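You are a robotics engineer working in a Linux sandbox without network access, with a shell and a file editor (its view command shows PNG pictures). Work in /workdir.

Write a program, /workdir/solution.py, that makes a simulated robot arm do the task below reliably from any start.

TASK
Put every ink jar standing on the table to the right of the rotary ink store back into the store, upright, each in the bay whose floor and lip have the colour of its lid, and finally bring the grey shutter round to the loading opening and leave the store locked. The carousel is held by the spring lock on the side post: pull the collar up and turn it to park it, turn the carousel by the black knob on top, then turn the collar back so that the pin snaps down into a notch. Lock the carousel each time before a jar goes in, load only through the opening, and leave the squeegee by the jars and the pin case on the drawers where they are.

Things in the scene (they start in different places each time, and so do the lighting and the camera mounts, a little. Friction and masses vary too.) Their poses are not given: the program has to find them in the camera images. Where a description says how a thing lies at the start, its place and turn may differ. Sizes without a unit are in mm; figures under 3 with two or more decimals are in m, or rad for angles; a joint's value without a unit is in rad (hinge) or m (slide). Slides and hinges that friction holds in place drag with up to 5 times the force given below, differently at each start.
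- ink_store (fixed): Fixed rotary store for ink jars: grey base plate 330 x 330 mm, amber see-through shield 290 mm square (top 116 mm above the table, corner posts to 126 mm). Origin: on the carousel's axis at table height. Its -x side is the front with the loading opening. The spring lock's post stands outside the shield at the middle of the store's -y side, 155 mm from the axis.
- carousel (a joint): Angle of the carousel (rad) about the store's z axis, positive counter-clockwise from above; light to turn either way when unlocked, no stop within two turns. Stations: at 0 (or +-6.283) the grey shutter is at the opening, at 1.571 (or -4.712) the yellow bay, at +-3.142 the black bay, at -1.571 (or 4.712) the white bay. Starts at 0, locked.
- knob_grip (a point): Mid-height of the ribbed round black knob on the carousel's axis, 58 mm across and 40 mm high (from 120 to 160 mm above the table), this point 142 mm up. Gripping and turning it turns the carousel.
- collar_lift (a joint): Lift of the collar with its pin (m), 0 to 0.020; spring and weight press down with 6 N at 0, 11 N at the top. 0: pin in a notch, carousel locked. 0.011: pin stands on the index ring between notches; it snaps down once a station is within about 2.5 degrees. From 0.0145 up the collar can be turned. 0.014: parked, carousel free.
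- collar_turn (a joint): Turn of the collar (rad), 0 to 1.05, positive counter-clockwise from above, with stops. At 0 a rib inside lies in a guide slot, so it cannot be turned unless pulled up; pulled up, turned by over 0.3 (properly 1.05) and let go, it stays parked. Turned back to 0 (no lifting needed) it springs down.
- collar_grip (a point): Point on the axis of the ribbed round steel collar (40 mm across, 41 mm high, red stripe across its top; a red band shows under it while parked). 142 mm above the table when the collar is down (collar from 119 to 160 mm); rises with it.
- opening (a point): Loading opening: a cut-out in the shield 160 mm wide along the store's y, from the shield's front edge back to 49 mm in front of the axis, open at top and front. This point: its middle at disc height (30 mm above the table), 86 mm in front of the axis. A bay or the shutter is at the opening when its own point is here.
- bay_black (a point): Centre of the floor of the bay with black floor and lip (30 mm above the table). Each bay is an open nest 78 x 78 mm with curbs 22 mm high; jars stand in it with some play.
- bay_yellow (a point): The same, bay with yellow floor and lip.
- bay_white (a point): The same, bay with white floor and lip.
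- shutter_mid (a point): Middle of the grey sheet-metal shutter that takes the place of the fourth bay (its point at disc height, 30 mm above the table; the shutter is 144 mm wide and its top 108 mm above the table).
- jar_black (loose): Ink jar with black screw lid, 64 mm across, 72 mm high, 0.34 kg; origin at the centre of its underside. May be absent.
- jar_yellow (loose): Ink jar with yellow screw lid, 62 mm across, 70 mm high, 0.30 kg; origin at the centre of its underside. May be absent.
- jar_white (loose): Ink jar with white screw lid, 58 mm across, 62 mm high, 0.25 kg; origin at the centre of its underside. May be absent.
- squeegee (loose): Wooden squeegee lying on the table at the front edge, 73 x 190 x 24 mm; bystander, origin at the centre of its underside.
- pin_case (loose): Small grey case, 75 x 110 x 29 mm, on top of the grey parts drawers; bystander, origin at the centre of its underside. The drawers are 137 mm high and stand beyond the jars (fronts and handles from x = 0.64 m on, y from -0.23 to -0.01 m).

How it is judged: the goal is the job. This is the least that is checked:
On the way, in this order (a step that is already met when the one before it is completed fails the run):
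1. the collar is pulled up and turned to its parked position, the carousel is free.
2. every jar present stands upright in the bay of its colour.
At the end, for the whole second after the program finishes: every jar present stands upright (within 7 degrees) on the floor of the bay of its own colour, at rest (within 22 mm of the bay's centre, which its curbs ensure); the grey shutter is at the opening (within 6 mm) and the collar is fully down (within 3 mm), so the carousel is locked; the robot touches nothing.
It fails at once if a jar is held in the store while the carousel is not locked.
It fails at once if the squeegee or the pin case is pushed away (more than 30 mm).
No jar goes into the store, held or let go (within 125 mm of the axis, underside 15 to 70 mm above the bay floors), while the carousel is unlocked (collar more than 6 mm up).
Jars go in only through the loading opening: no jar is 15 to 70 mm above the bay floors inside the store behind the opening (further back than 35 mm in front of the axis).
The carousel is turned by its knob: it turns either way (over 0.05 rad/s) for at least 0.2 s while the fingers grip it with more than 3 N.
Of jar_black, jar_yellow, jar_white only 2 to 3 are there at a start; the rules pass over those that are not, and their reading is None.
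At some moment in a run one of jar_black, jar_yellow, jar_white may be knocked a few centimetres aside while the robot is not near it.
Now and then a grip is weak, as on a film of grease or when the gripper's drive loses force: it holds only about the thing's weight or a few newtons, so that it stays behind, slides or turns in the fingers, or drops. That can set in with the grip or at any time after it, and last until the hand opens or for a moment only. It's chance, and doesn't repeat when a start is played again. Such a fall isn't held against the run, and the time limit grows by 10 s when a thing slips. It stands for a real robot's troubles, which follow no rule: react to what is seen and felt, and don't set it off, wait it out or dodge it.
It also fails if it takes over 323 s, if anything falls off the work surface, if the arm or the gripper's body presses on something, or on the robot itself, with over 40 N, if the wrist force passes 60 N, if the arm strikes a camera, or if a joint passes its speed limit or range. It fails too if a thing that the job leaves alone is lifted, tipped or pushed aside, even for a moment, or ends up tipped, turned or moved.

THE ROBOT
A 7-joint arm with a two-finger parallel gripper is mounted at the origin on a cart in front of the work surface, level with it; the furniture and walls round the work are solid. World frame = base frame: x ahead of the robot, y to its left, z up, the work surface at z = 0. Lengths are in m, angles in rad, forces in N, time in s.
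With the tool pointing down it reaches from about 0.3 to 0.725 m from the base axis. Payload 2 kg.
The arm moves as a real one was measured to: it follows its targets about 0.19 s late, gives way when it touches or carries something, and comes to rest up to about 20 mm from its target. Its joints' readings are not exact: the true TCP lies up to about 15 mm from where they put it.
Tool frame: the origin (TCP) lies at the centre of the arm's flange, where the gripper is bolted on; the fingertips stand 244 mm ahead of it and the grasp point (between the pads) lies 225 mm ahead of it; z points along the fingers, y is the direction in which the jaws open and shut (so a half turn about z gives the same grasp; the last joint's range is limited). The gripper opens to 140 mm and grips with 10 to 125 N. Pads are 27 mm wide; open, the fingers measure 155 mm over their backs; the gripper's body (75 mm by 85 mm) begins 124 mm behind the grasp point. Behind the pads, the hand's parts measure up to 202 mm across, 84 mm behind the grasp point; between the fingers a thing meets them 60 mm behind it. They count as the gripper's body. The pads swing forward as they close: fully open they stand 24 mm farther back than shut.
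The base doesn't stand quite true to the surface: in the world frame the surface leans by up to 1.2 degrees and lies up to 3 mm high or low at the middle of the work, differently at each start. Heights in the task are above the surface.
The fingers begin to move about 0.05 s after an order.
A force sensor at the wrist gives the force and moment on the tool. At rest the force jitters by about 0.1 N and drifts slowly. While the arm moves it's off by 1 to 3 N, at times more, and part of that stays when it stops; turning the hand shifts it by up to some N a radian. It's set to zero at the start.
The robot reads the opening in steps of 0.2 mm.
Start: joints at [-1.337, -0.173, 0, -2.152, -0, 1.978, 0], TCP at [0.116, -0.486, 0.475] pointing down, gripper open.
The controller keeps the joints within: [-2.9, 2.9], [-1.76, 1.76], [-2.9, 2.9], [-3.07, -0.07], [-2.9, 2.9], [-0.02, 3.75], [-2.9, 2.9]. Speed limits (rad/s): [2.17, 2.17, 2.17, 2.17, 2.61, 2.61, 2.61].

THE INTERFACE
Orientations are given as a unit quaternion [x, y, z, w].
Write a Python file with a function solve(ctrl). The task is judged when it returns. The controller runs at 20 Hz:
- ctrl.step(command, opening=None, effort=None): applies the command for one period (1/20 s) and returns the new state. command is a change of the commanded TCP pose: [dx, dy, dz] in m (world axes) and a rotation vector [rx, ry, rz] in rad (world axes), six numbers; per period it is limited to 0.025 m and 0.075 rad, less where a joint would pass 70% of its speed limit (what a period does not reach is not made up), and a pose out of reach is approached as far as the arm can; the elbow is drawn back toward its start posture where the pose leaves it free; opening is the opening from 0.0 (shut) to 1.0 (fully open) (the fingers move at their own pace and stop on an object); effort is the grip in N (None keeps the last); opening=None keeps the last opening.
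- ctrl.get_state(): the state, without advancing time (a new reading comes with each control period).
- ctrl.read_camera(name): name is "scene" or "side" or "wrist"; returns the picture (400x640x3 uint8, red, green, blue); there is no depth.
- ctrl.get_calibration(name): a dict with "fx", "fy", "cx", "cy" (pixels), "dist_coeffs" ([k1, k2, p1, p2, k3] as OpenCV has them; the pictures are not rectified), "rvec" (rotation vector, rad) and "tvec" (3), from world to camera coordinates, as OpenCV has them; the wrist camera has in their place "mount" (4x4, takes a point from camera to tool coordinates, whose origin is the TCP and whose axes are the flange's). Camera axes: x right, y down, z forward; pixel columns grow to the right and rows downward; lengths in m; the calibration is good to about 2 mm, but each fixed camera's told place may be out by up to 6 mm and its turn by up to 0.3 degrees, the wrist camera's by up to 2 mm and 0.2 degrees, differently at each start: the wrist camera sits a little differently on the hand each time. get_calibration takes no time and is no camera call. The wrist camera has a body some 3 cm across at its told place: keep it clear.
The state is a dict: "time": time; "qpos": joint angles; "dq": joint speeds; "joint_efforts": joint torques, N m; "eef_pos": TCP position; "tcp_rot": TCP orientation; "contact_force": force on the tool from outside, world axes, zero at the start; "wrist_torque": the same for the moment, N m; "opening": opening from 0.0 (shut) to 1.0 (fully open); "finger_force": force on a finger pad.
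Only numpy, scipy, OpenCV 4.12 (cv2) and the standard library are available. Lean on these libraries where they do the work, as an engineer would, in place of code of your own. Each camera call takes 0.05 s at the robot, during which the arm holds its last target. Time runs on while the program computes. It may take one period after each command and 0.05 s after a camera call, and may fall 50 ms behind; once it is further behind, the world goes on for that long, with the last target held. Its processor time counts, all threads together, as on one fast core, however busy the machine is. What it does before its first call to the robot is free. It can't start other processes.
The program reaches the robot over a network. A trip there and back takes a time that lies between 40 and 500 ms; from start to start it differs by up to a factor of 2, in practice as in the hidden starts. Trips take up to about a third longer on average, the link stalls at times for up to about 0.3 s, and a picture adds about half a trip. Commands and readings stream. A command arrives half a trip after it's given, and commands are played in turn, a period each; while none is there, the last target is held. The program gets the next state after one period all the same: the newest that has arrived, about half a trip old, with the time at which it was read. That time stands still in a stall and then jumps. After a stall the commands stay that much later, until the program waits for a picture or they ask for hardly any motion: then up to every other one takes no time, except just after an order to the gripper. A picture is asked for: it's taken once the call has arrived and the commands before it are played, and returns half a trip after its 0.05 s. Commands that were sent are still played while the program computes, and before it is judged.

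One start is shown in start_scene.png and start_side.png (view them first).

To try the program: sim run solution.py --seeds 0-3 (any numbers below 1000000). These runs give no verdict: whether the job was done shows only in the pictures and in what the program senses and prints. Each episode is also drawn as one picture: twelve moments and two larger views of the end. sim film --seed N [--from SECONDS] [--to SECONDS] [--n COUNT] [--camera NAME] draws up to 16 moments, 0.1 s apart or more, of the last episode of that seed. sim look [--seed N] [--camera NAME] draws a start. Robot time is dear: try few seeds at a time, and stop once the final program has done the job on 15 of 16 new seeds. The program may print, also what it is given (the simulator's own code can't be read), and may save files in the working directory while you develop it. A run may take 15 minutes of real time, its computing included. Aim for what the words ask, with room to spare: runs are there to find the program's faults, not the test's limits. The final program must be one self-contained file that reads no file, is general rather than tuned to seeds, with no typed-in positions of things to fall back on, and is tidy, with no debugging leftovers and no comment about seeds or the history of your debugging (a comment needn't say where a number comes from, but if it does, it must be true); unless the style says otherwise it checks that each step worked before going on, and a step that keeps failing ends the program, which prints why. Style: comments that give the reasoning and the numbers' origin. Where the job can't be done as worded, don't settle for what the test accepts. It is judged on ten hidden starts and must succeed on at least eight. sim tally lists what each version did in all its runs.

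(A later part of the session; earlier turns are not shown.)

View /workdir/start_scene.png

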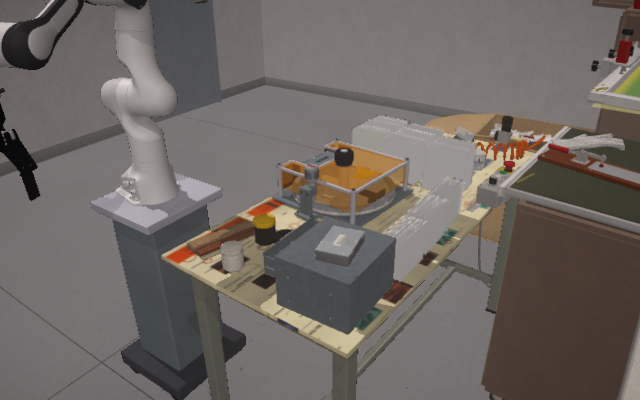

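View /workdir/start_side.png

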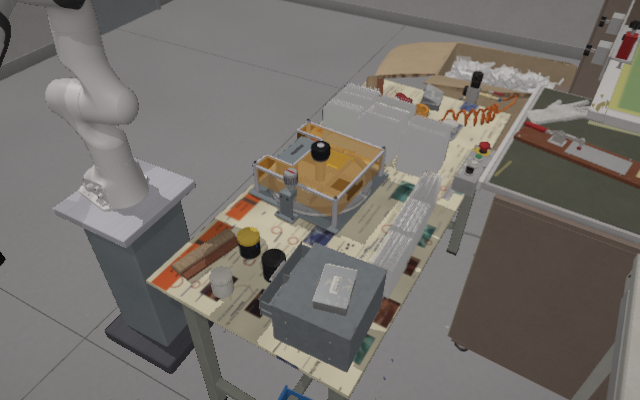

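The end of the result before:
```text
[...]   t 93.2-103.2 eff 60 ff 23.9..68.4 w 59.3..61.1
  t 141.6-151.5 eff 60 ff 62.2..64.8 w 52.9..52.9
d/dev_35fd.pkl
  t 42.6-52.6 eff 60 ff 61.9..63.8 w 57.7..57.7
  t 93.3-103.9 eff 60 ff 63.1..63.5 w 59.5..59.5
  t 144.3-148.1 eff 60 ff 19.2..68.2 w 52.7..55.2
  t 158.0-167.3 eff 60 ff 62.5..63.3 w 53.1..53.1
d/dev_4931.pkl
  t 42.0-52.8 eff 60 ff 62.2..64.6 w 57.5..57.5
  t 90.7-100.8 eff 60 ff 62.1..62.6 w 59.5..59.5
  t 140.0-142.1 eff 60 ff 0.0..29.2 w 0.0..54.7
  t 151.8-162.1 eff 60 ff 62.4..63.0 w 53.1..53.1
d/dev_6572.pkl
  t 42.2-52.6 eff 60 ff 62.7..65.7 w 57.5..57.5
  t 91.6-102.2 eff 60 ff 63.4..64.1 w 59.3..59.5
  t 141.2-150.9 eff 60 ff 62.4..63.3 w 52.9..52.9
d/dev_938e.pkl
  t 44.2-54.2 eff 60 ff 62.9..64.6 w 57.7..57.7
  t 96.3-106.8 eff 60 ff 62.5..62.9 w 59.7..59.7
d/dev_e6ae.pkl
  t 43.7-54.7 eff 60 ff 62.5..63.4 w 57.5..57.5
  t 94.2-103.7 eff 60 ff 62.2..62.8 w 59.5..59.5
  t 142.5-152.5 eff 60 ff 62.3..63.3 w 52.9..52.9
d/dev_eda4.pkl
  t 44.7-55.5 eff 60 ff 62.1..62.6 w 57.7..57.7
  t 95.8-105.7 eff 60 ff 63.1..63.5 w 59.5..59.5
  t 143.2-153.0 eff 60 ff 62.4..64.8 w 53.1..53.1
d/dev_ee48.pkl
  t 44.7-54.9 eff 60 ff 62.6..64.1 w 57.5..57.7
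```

```bash
cd /workdir; awk '/^seed 22/,/saved/' o.txt | tail -32; cat > tr.py <<'E'
import pickle,sys,numpy as np
from scipy.spatial.transform import Rotation as Rot
np.set_printoptions(precision=1,suppress=True,linewidth=200)
L=pickle.load(open(sys.argv[1],'rb'))['log']; a,b=map(float,sys.argv[2:4]); k=int(sys.argv[4]) if len(sys.argv)>4 else 2
for s,g,o,e,t in [x for x in L if a<=x[0]['time']<=b][::k]:
    R=Rot.from_quat(s['tcp_rot']); p=s['eef_pos']+R.apply([0,0,.225]); m=R.as_matrix()
    print('%.2f'%s['time'],p*1000,'goal',g[:3,3]*1000,'yaw %.2f/%.2f'%(np.arctan2(m[1,0],m[0,0]),np.arctan2(g[1,0],g[0,0])),'w %.1f ff %.1f'%(s['opening']*140,s['finger_force']),'F',s['contact_force'],'q7 %.2f'%s['qpos'][6],o)
E
python3 tr.py d/dev_4931.pkl 139.8 143; echo; python3 tr.py d/dev_35fd.pkl 144.2 148; echo; python3 tr.py d/dev_2fd4.pkl 43 48 3
```

```text
             hover [611.  236.3  10.2  -0.8  -0.9 -11.1] [-0.53   0.    50.892]
             hover [610.3 239.3  11.5  -0.5  -1.  -10.9] [-0.53   0.    50.892]
             hover [608.9 240.9   9.6  -0.3  -0.9 -10.7] [-0.53   0.    50.892]
             down err [ 0.3 -1.3  9.7 -0.8 -4.9 -2.6] F [-0.1 -0.9  2.1] w 57.5 ff 62.9
             jar bottom [-87.05   -1.229  31.384]
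      57.5 s  collar locked (lift -0.9 mm, turn 0.00), carousel at 89.3 degrees
             [611.  236.8   9.7  -0.8  -1.1 -11.1] [267.    271.      0.193]
      57.5 s  the yellow jar stands in its bay
             grip err [ 0.3  0.1  1.2  0.4 -1.6  0.7] F [-0.  -0.3  0.5] w 37.6 ff 40.5
             lifted err [ 0.8 -0.2  2.5 -0.9 -2.6  2.2] F [  0.2   0.2 -10.3] w 37.6 ff 40.0
      67.0 s  collar parked (lift 13.6 mm, turn 1.05), carousel at 89.7 degrees
             [611.  236.7   9.4  -0.8  -1.1 -11.1] [283.    283.      0.202]
             grip err [-1.8 -0.2  1.  -0.7  4.1  0.7] F [-1.6 -0.3  3. ] w 56.3 ff 35.8
             turned err [-0.8  3.3  0.6  6.6  0.4  4.1] F [-1.9  1.7  1.8] w 56.3 ff 35.7
      79.7 s  collar parked (lift 13.6 mm, turn 1.05), carousel at -89.8 degrees
             [610.8 236.8   9.3  -0.8  -1.  -11.1] [271.    272.      0.193]
             grip err [-1.5  0.8  1.2  0.8  2.5  1.9] F [-1.3  0.1  3.2] w 56.1 ff 36.5
             turned err [-0.7  2.1  0.8  3.   0.1  1.3] F [-3.9  0.4  3.3] w 56.1 ff 36.5
      91.9 s  collar parked (lift 13.5 mm, turn 1.06), carousel at -266.7 degrees
             [610.8 236.9   9.3  -0.7  -1.1 -11.1] [273.    273.      0.212]
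             grip err [-1.4  1.1  1.7  1.3  1.9  1.9] F [-1.8 -0.   3.9] w 56.1 ff 36.9
             turned err [-0.7  2.   1.3  3.7 -0.1  0.5] F [-3.1 -0.2  4.4] w 56.1 ff 36.9
     103.9 s  collar parked (lift 13.4 mm, turn 1.05), carousel at -443.4 degrees
             [610.7 236.8   9.3  -0.8  -1.  -11.1] [273.    273.      0.195]
             grip err [-1.4  1.2  2.2  2.5  1.6  1.9] F [-1.6  0.1  2.3] w 55.6 ff 38.1
             turned err [  -0.4    3.4    2.    17.1    1.9 -101.4] F [-1.   2.1  3.8] w 55.6 ff 41.7
     115.8 s  collar parked (lift 13.4 mm, turn 1.05), carousel at -335.1 degrees
             [610.6 236.8   9.3  -0.7  -1.  -11.1] [273.    273.      0.169]
    Stopped: the carousel does not follow the knob.
    saved d/dev_ee48.pkl
seed 22 drawn, picture: /workdir/pics/film_24_22.png
8 run
139.84 [ 581.2 -164.7   55.2] goal [ 582.  -164.9   56.6] yaw 0.00/0.00 w 82.3 ff 0.0 F [-1.1  0.1  0.5] q7 -0.28 None
139.94 [ 581.3 -164.8   55.3] goal [ 582.  -164.9   56.6] yaw 0.00/0.00 w 82.3 ff 0.0 F [-1.2  0.   0.2] q7 -0.28 None
140.04 [ 581.3 -164.8   55.3] goal [ 582.  -164.9   56.6] yaw 0.00/0.00 w 82.3 ff 0.0 F [-1.4 -0.1  0.3] q7 -0.28 None
140.14 [ 581.3 -164.9   55.3] goal [ 582.  -164.9   56.6] yaw 0.00/0.00 w 74.6 ff 0.0 F [-1.4 -0.   0.2] q7 -0.28 None
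140.24 [ 582.2 -164.7   56.7] goal [ 582.  -164.9   56.6] yaw 0.00/0.00 w 53.1 ff 62.5 F [ 0.7 -0.7 -0.6] q7 -0.28 None
140.34 [ 582.7 -165.1   57.9] goal [ 582.  -164.9   56.6] yaw -0.00/0.00 w 53.1 ff 62.5 F [-0.9 -0.4 -2.6] q7 -0.28 None
140.44 [ 582.4 -165.    57.6] goal [ 582.  -164.9   56.6] yaw -0.00/0.00 w 53.1 ff 61.8 F [-1.1  0.2 -2.2] q7 -0.28 None
140.54 [ 582.1 -165.    57. ] goal [ 582.  -164.9   56.6] yaw -0.00/0.00 w 54.5 ff 31.3 F [-1.4 -0.4  1. ] q7 -0.28 None
140.64 [ 582.  -165.    56.9] goal [ 582.  -164.9   56.6] yaw -0.00/0.00 w 54.7 ff 29.2 F [-0.7 -0.3  0.5] q7 -0.28 None
140.74 [ 582.  -165.    56.9] goal [ 582.  -164.9   56.6] yaw -0.00/0.00 w 54.7 ff 29.2 F [-0.6 -0.4  0.7] q7 -0.28 None
140.84 [ 582.  -165.    56.9] goal [ 582.  -164.8   57.5] yaw -0.00/0.00 w 54.7 ff 29.2 F [-0.9 -0.4  0.7] q7 -0.28 None
140.94 [ 582.  -165.    56.9] goal [ 581.8 -164.7   64.5] yaw -0.00/0.00 w 54.7 ff 29.2 F [-0.9 -0.5  0.8] q7 -0.28 None
141.04 [ 582.2 -165.    57. ] goal [ 581.4 -164.5   77.4] yaw -0.00/0.00 w 54.7 ff 29.1 F [-0.9 -0.3 -1.6] q7 -0.28 None
141.14 [ 582.4 -164.8   58.1] goal [ 581.  -164.3   95. ] yaw -0.00/0.00 w 54.7 ff 28.4 F [-1.2 -0.1 -2.6] q7 -0.28 None
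141.24 [ 582.9 -164.8   63.4] goal [ 580.4 -163.9  115.9] yaw 0.00/0.00 w 54.7 ff 25.2 F [-1.4 -0.1 -3.3] q7 -0.28 None
141.34 [ 583.7 -165.1   75. ] goal [ 579.8 -163.6  138.9] yaw 0.00/0.00 w 54.5 ff 16.6 F [-0.7 -0.2 -3.1] q7 -0.28 None
141.44 [ 585.  -165.    93.7] goal [ 579.9 -163.6  136.1] yaw 0.00/0.00 w 25.5 ff 0.0 F [-1.2 -0.6 -1.5] q7 -0.28 None
141.54 [ 586.  -165.   117.6] goal [ 580.1 -163.8  128.6] yaw 0.00/0.00 w 0.2 ff 0.0 F [-1.2  0.3  0.1] q7 -0.28 None
141.64 [ 586.7 -164.8  139.1] goal [ 580.4 -163.9  117.6] yaw 0.00/0.00 w 0.0 ff 0.0 F [-1.4  0.6  3.4] q7 -0.28 None
141.74 [ 586.3 -164.6  148. ] goal [ 580.4 -163.9  117.6] yaw 0.00/0.00 w 0.0 ff 0.0 F [-0.1 -0.4  3.2] q7 -0.28 None
141.84 [ 583.  -163.7  143.3] goal [ 580.4 -163.9  117.6] yaw 0.00/0.00 w 0.0 ff 0.0 F [-1.5 -0.4  2. ] q7 -0.28 None
141.94 [ 581.7 -163.6  132.3] goal [ 580.4 -163.9  117.6] yaw 0.00/0.00 w 0.0 ff 0.0 F [-1.3  0.1 -0.7] q7 -0.28 None
142.04 [ 580.8 -163.6  123.6] goal [ 580.4 -163.9  117.6] yaw 0.00/0.00 w 0.0 ff 0.0 F [-1.  -0.2 -0.6] q7 -0.28 None
142.14 [ 581.  -163.7  120. ] goal [ 580.2 -163.8  123.6] yaw 0.00/0.00 w 0.0 ff 0.0 F [-1.2  0.2 -0.1] q7 -0.28 None
142.24 [ 581.2 -163.8  119.8] goal [ 580.2 -163.8  123.6] yaw 0.00/0.00 w 8.0 ff 0.0 F [-0.7 -0.1  0.7] q7 -0.28 None
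142.34 [ 581.  -163.7  120.3] goal [ 580.2 -163.8  123.6] yaw 0.00/0.00 w 32.8 ff 0.0 F [-1.1  0.2  0.4] q7 -0.28 None
142.44 [ 581.2 -163.8  121.8] goal [ 580.2 -163.8  123.6] yaw 0.00/0.00 w 57.7 ff 0.0 F [-1.  -0.2  0.1] q7 -0.28 None
142.54 [ 581.5 -163.8  122.9] goal [ 580.2 -163.8  123.6] yaw 0.00/0.00 w 81.2 ff 0.0 F [-0.9  0.1  0.2] q7 -0.28 None
142.64 [ 581.5 -163.8  123.3] goal [ 580.2 -163.8  123.6] yaw 0.00/0.00 w 82.3 ff 0.0 F [-0.7 -0.   0.2] q7 -0.28 None
142.74 [ 581.4 -163.7  123.3] goal [ 580.2 -163.8  123.6] yaw 0.00/0.00 w 82.3 ff 0.0 F [-0.9 -0.  -0.1] q7 -0.28 None
142.84 [ 581.4 -163.7  123.3] goal [ 580.1 -163.8  128.7] yaw 0.00/0.00 w 82.3 ff 0.0 F [-0.8 -0.2  0. ] q7 -0.28 None
142.94 [ 581.4 -163.7  123.3] goal [ 579.7 -163.5  142.3] yaw 0.00/0.00 w 82.3 ff 0.0 F [-0.9 -0.2 -0. ] q7 -0.28 None

144.22 [527.8 -92.2  62.9] goal [529.2 -92.4  62.7] yaw -0.00/-0.00 w 82.3 ff 0.0 F [-1.1  0.9 -0.4] q7 -0.15 None
144.32 [528.  -92.4  62.9] goal [529.2 -92.4  62.7] yaw -0.00/-0.00 w 82.3 ff 0.0 F [-1.2  0.9 -0.2] q7 -0.15 None
144.42 [528.2 -92.5  63. ] goal [529.2 -92.4  62.7] yaw -0.00/-0.00 w 78.4 ff 0.0 F [-1.1  0.9 -0.3] q7 -0.15 None
144.52 [528.6 -92.6  63.2] goal [529.2 -92.4  62.7] yaw -0.00/-0.00 w 54.5 ff 34.0 F [-8.1  1.6 30.5] q7 -0.15 None
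144.62 [530.2 -93.   64.6] goal [529.2 -92.4  62.7] yaw -0.00/-0.00 w 53.1 ff 62.5 F [-1.1  1.2 -2.7] q7 -0.15 None
144.72 [529.8 -93.   63.7] goal [529.2 -92.4  62.7] yaw -0.00/-0.00 w 53.1 ff 62.8 F [-0.6  1.2 -0.1] q7 -0.15 None
144.82 [529.8 -93.   63.7] goal [529.2 -92.4  63.7] yaw -0.00/-0.00 w 53.1 ff 62.8 F [-0.3  1.   0.1] q7 -0.15 None
144.92 [529.8 -93.   63.7] goal [529.2 -92.3  71. ] yaw -0.00/-0.00 w 53.1 ff 62.9 F [-0.6  0.9  0.3] q7 -0.15 None
145.02 [529.8 -93.   63.8] goal [529.2 -92.   84.3] yaw -0.00/-0.00 w 53.1 ff 62.8 F [-0.5  0.8 -1.4] q7 -0.15 None
145.12 [529.7 -92.9  64.6] goal [529.1 -91.7 102.4] yaw -0.00/-0.00 w 53.1 ff 62.7 F [-0.9  1.1 -3.6] q7 -0.15 None
145.22 [529.4 -92.5  69.3] goal [529.1 -91.3 123.8] yaw -0.00/-0.00 w 53.1 ff 62.7 F [-0.9  1.4 -4. ] q7 -0.15 None
145.32 [530.2 -92.1  79.9] goal [529.1 -90.8 147.2] yaw -0.00/-0.00 w 53.1 ff 62.7 F [-0.7  1.1 -4.1] q7 -0.15 None
145.42 [531.4 -91.7  96.8] goal [529.  -90.4 171.3] yaw 0.00/-0.00 w 53.1 ff 62.6 F [-0.4  0.7 -3.4] q7 -0.15 None
145.52 [532.5 -91.3 118.7] goal [529.  -89.9 194.8] yaw 0.00/-0.00 w 53.1 ff 62.6 F [-0.5  1.2 -3.6] q7 -0.15 None
145.62 [532.9 -90.9 143.6] goal [528.9 -89.5 216.2] yaw 0.00/-0.00 w 53.1 ff 62.6 F [-1.   1.4 -2.7] q7 -0.15 None
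145.72 [532.7 -90.4 169.5] goal [528.9 -89.1 234.2] yaw 0.00/-0.00 w 53.1 ff 62.7 F [-0.9  1.4 -2.6] q7 -0.15 None
145.82 [532.2 -89.8 194.8] goal [528.9 -89.  241.2] yaw 0.00/-0.00 w 52.7 ff 61.6 F [ 0.7  1.4 -4.5] q7 -0.15 None
145.92 [531.1 -89.1 217.4] goal [528.9 -89.1 238.3] yaw 0.00/-0.00 w 52.7 ff 67.0 F [-1.2  1.2 -2.1] q7 -0.15 None
146.02 [530.4 -88.5 236.3] goal [528.9 -89.2 232.7] yaw 0.00/-0.00 w 52.7 ff 67.1 F [-0.8  0.8 -1. ] q7 -0.15 None
146.12 [530.4 -88.5 246.7] goal [528.9 -89.3 224.9] yaw 0.00/-0.00 w 52.7 ff 67.1 F [-0.9  0.8 -0.4] q7 -0.15 None
146.22 [530.2 -88.5 247.7] goal [528.9 -89.5 215.1] yaw 0.00/-0.00 w 52.7 ff 67.1 F [-0.8  1.  -1.8] q7 -0.15 None
146.32 [529.3 -88.6 242.8] goal [528.9 -89.7 203.7] yaw 0.00/-0.00 w 52.7 ff 67.1 F [-0.8  1.2 -1.6] q7 -0.15 None
146.42 [529.1 -89.1 232.4] goal [529.  -90.  190.9] yaw 0.00/-0.00 w 52.7 ff 67.1 F [-0.5  1.2 -2.1] q7 -0.15 None
146.52 [528.9 -89.7 219.9] goal [529.  -90.2 177.2] yaw -0.00/-0.00 w 52.7 ff 67.1 F [-0.1  1.5 -2.5] q7 -0.15 None
146.62 [529.  -90.1 207.1] goal [529.  -90.5 162.8] yaw -0.00/-0.00 w 52.7 ff 67.1 F [-0.9  0.4 -2. ] q7 -0.15 None
146.72 [529.1 -90.4 194. ] goal [529.  -90.8 148.1] yaw -0.00/-0.00 w 52.7 ff 67.1 F [-1.3  1.4 -2.8] q7 -0.15 None
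146.82 [529.2 -90.4 180.6] goal [529.1 -91.1 133.4] yaw -0.00/-0.00 w 52.7 ff 67.1 F [-1.4  0.8 -2.2] q7 -0.15 None
146.92 [529.1 -90.5 166.6] goal [529.1 -91.4 119.1] yaw -0.00/-0.00 w 52.7 ff 67.1 F [-0.9  1.4 -2.8] q7 -0.15 None
147.02 [528.9 -90.6 152.1] goal [529.1 -91.6 105.3] yaw -0.00/-0.00 w 52.7 ff 67.1 F [-0.2  0.9 -2.7] q7 -0.15 None
147.12 [528.7 -90.9 137.4] goal [529.2 -91.9  92.6] yaw -0.00/-0.00 w 52.7 ff 67.1 F [-0.7  1.7 -2.6] q7 -0.15 None
147.22 [528.4 -91.3 122.9] goal [529.2 -92.1  81.2] yaw -0.00/-0.00 w 52.7 ff 67.1 F [-1.2  1.7 -1.9] q7 -0.15 None
147.32 [528.2 -91.7 109. ] goal [529.2 -92.3  71.4] yaw -0.00/-0.00 w 52.7 ff 67.1 F [-1.   1.6 -2.5] q7 -0.15 None
147.42 [528.  -92.1  96. ] goal [529.2 -92.4  63.5] yaw -0.00/-0.00 w 52.7 ff 67.1 F [-1.1  1.5 -2.7] q7 -0.15 None
147.52 [527.9 -92.2  84.4] goal [529.2 -92.5  58. ] yaw -0.00/-0.00 w 52.7 ff 67.1 F [-1.3  1.6 -2.5] q7 -0.15 None
147.62 [527.9 -92.2  74.3] goal [529.2 -92.6  55.1] yaw -0.00/-0.00 w 52.7 ff 67.1 F [-0.9  1.1 -2.8] q7 -0.15 None
147.72 [528.7 -92.2  67.9] goal [529.2 -92.6  54.7] yaw -0.00/-0.00 w 52.7 ff 67.2 F [2.6 1.  0.5] q7 -0.15 None
147.82 [530.6 -92.5  67.8] goal [529.2 -92.6  54.7] yaw 0.00/-0.00 w 52.7 ff 67.6 F [-2.2  1.2  4.1] q7 -0.15 None
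147.92 [530.6 -92.5  67.8] goal [529.2 -92.6  54.7] yaw 0.00/-0.00 w 52.7 ff 67.6 F [-1.9  1.2  3.9] q7 -0.15 None

43.00 [599.7 -80.   60.5] goal [600.3 -80.2  61.9] yaw 0.00/0.00 w 86.0 ff 0.0 F [-1.8 -0.6  0.4] q7 -0.13 None
43.15 [599.9 -80.3  61. ] goal [600.3 -80.2  61.9] yaw 0.00/0.00 w 86.0 ff 0.0 F [-1.6 -0.6  0.2] q7 -0.13 None
43.30 [600.2 -80.1  61.5] goal [600.3 -80.2  61.9] yaw 0.00/0.00 w 63.6 ff 0.0 F [-1.9 -1.3  0.3] q7 -0.13 None
43.45 [600.8 -80.   63.4] goal [600.3 -80.2  61.9] yaw 0.00/0.00 w 57.7 ff 63.3 F [-2.1 -0.6 -2.2] q7 -0.13 None
43.60 [599.3 -79.7  62.2] goal [600.3 -80.2  61.9] yaw 0.00/0.00 w 57.7 ff 63.6 F [-1.7 -0.3  0.9] q7 -0.13 None
43.75 [599.4 -79.7  62.2] goal [600.2 -80.1  70.5] yaw 0.00/0.00 w 57.7 ff 63.6 F [-1.9 -0.5  0.2] q7 -0.13 None
43.90 [600.1 -79.8  63. ] goal [600.1 -79.8  93.1] yaw 0.00/0.00 w 57.7 ff 63.4 F [-2.1 -0.6 -3.2] q7 -0.13 None
44.05 [601.2 -79.8  70.1] goal [599.8 -79.4 125. ] yaw 0.00/0.00 w 57.7 ff 63.4 F [-1.5 -0.6 -4.7] q7 -0.13 None
44.20 [602.6 -80.   91.2] goal [599.5 -79.  161.7] yaw 0.00/0.00 w 57.7 ff 63.4 F [-1.9 -0.8 -4. ] q7 -0.13 None
44.35 [603.6 -79.9 125.1] goal [599.2 -78.5 198.4] yaw 0.00/0.00 w 57.7 ff 63.4 F [-2.5 -0.6 -3.9] q7 -0.13 None
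44.50 [603.4 -79.2 165.1] goal [598.9 -78.2 230.3] yaw 0.00/0.00 w 57.7 ff 63.4 F [-2.2 -0.1 -3.1] q7 -0.13 None
44.65 [602.  -78.3 204.1] goal [598.7 -77.9 252.9] yaw 0.00/0.00 w 57.7 ff 63.4 F [-1.8  0.3 -2.9] q7 -0.13 None
44.80 [600.4 -77.2 236.7] goal [598.6 -77.8 261.5] yaw 0.00/0.00 w 58.8 ff 30.9 F [-1.5 -0.4 -2.2] q7 -0.13 None
44.95 [599.5 -76.6 258.7] goal [596.6 -71.8 261.5] yaw 0.00/-0.00 w 57.2 ff 67.3 F [-2.5 -0.3 -1.3] q7 -0.13 None
45.10 [599.3 -75.9 266.3] goal [590.8 -54.9 261.4] yaw 0.00/-0.01 w 57.2 ff 67.3 F [-1.8 -0.9 -1.9] q7 -0.13 None
45.25 [597.8 -69.6 264.7] goal [581.9 -29.2 261.4] yaw -0.00/-0.02 w 57.2 ff 67.4 F [-1.5 -1.7 -2.5] q7 -0.11 None
45.40 [593.4 -53.5 261.6] goal [570.6   3.5 261.2] yaw -0.01/-0.04 w 57.2 ff 67.4 F [-1.7 -2.2 -3.2] q7 -0.08 None
45.55 [585.9 -25.9 261. ] goal [557.6  41.2 261.1] yaw -0.02/-0.06 w 57.2 ff 67.5 F [-1.7 -1.  -2.2] q7 -0.02 None
45.70 [574.9  10.  262.1] goal [543.5  82.2 261. ] yaw -0.04/-0.07 w 57.2 ff 67.5 F [-1.7 -0.5 -2.1] q7 0.06 None
45.85 [561.   50.  263.2] goal [529.  124.4 260.8] yaw -0.05/-0.09 w 57.2 ff 67.5 F [-1.8 -0.8 -2.9] q7 0.15 None
46.00 [545.5  91.5 263.5] goal [514.6 166.  260.7] yaw -0.07/-0.11 w 57.2 ff 67.5 F [-2.4 -0.1 -2.7] q7 0.24 None
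46.15 [530.3 134.2 263.4] goal [501.2 205.  260.5] yaw -0.09/-0.13 w 57.2 ff 67.5 F [-1.9  0.4 -2.3] q7 0.34 None
46.30 [514.5 175.6 263. ] goal [489.3 239.6 260.4] yaw -0.11/-0.15 w 57.2 ff 67.5 F [-2.  -0.9 -2.7] q7 0.44 None
46.45 [499.6 213.4 262.8] goal [479.5 267.9 260.3] yaw -0.12/-0.16 w 57.2 ff 67.5 F [-1.6 -0.8 -2. ] q7 0.53 None
46.60 [485.5 245.7 262.8] goal [472.6 287.9 260.3] yaw -0.14/-0.17 w 57.2 ff 67.5 F [-1.6  0.4 -2.6] q7 0.61 None
46.75 [474.9 271.6 262.9] goal [469.3 297.7 260.2] yaw -0.15/-0.17 w 57.2 ff 67.5 F [-2.8 -0.8 -2.7] q7 0.67 None
46.90 [469.1 290.1 262.4] goal [469.  298.4 260.2] yaw -0.16/-0.17 w 57.2 ff 67.5 F [-1.5  0.  -3.4] q7 0.72 None
47.05 [466.8 299.  261.5] goal [469.  298.4 260.2] yaw -0.17/-0.17 w 57.2 ff 67.5 F [-2.1  0.1 -2.8] q7 0.74 None
47.40 [469.4 297.4 261.4] goal [469.1 298.4 259.1] yaw -0.17/-0.17 w 57.2 ff 67.5 F [-1.8 -0.2 -2.5] q7 0.75 None
47.55 [470.4 296.  261.5] goal [469.5 297.9 245.6] yaw -0.18/-0.18 w 57.2 ff 67.5 F [-1.8 -0.3 -2.6] q7 0.75 None
47.70 [470.  296.9 259.8] goal [470.2 297.2 225. ] yaw -0.18/-0.18 w 57.2 ff 67.5 F [-1.5 -0.6 -1.4] q7 0.75 None
47.85 [469.8 298.6 248.1] goal [470.8 296.6 207.9] yaw -0.17/-0.18 w 57.2 ff 67.5 F [-1.8  0.1 -1.5] q7 0.75 None
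48.00 [470.4 297.8 227.2] goal [470.9 296.4 203.7] yaw -0.17/-0.18 w 57.2 ff 67.5 F [-2.  -0.5 -2.5] q7 0.75 None
```

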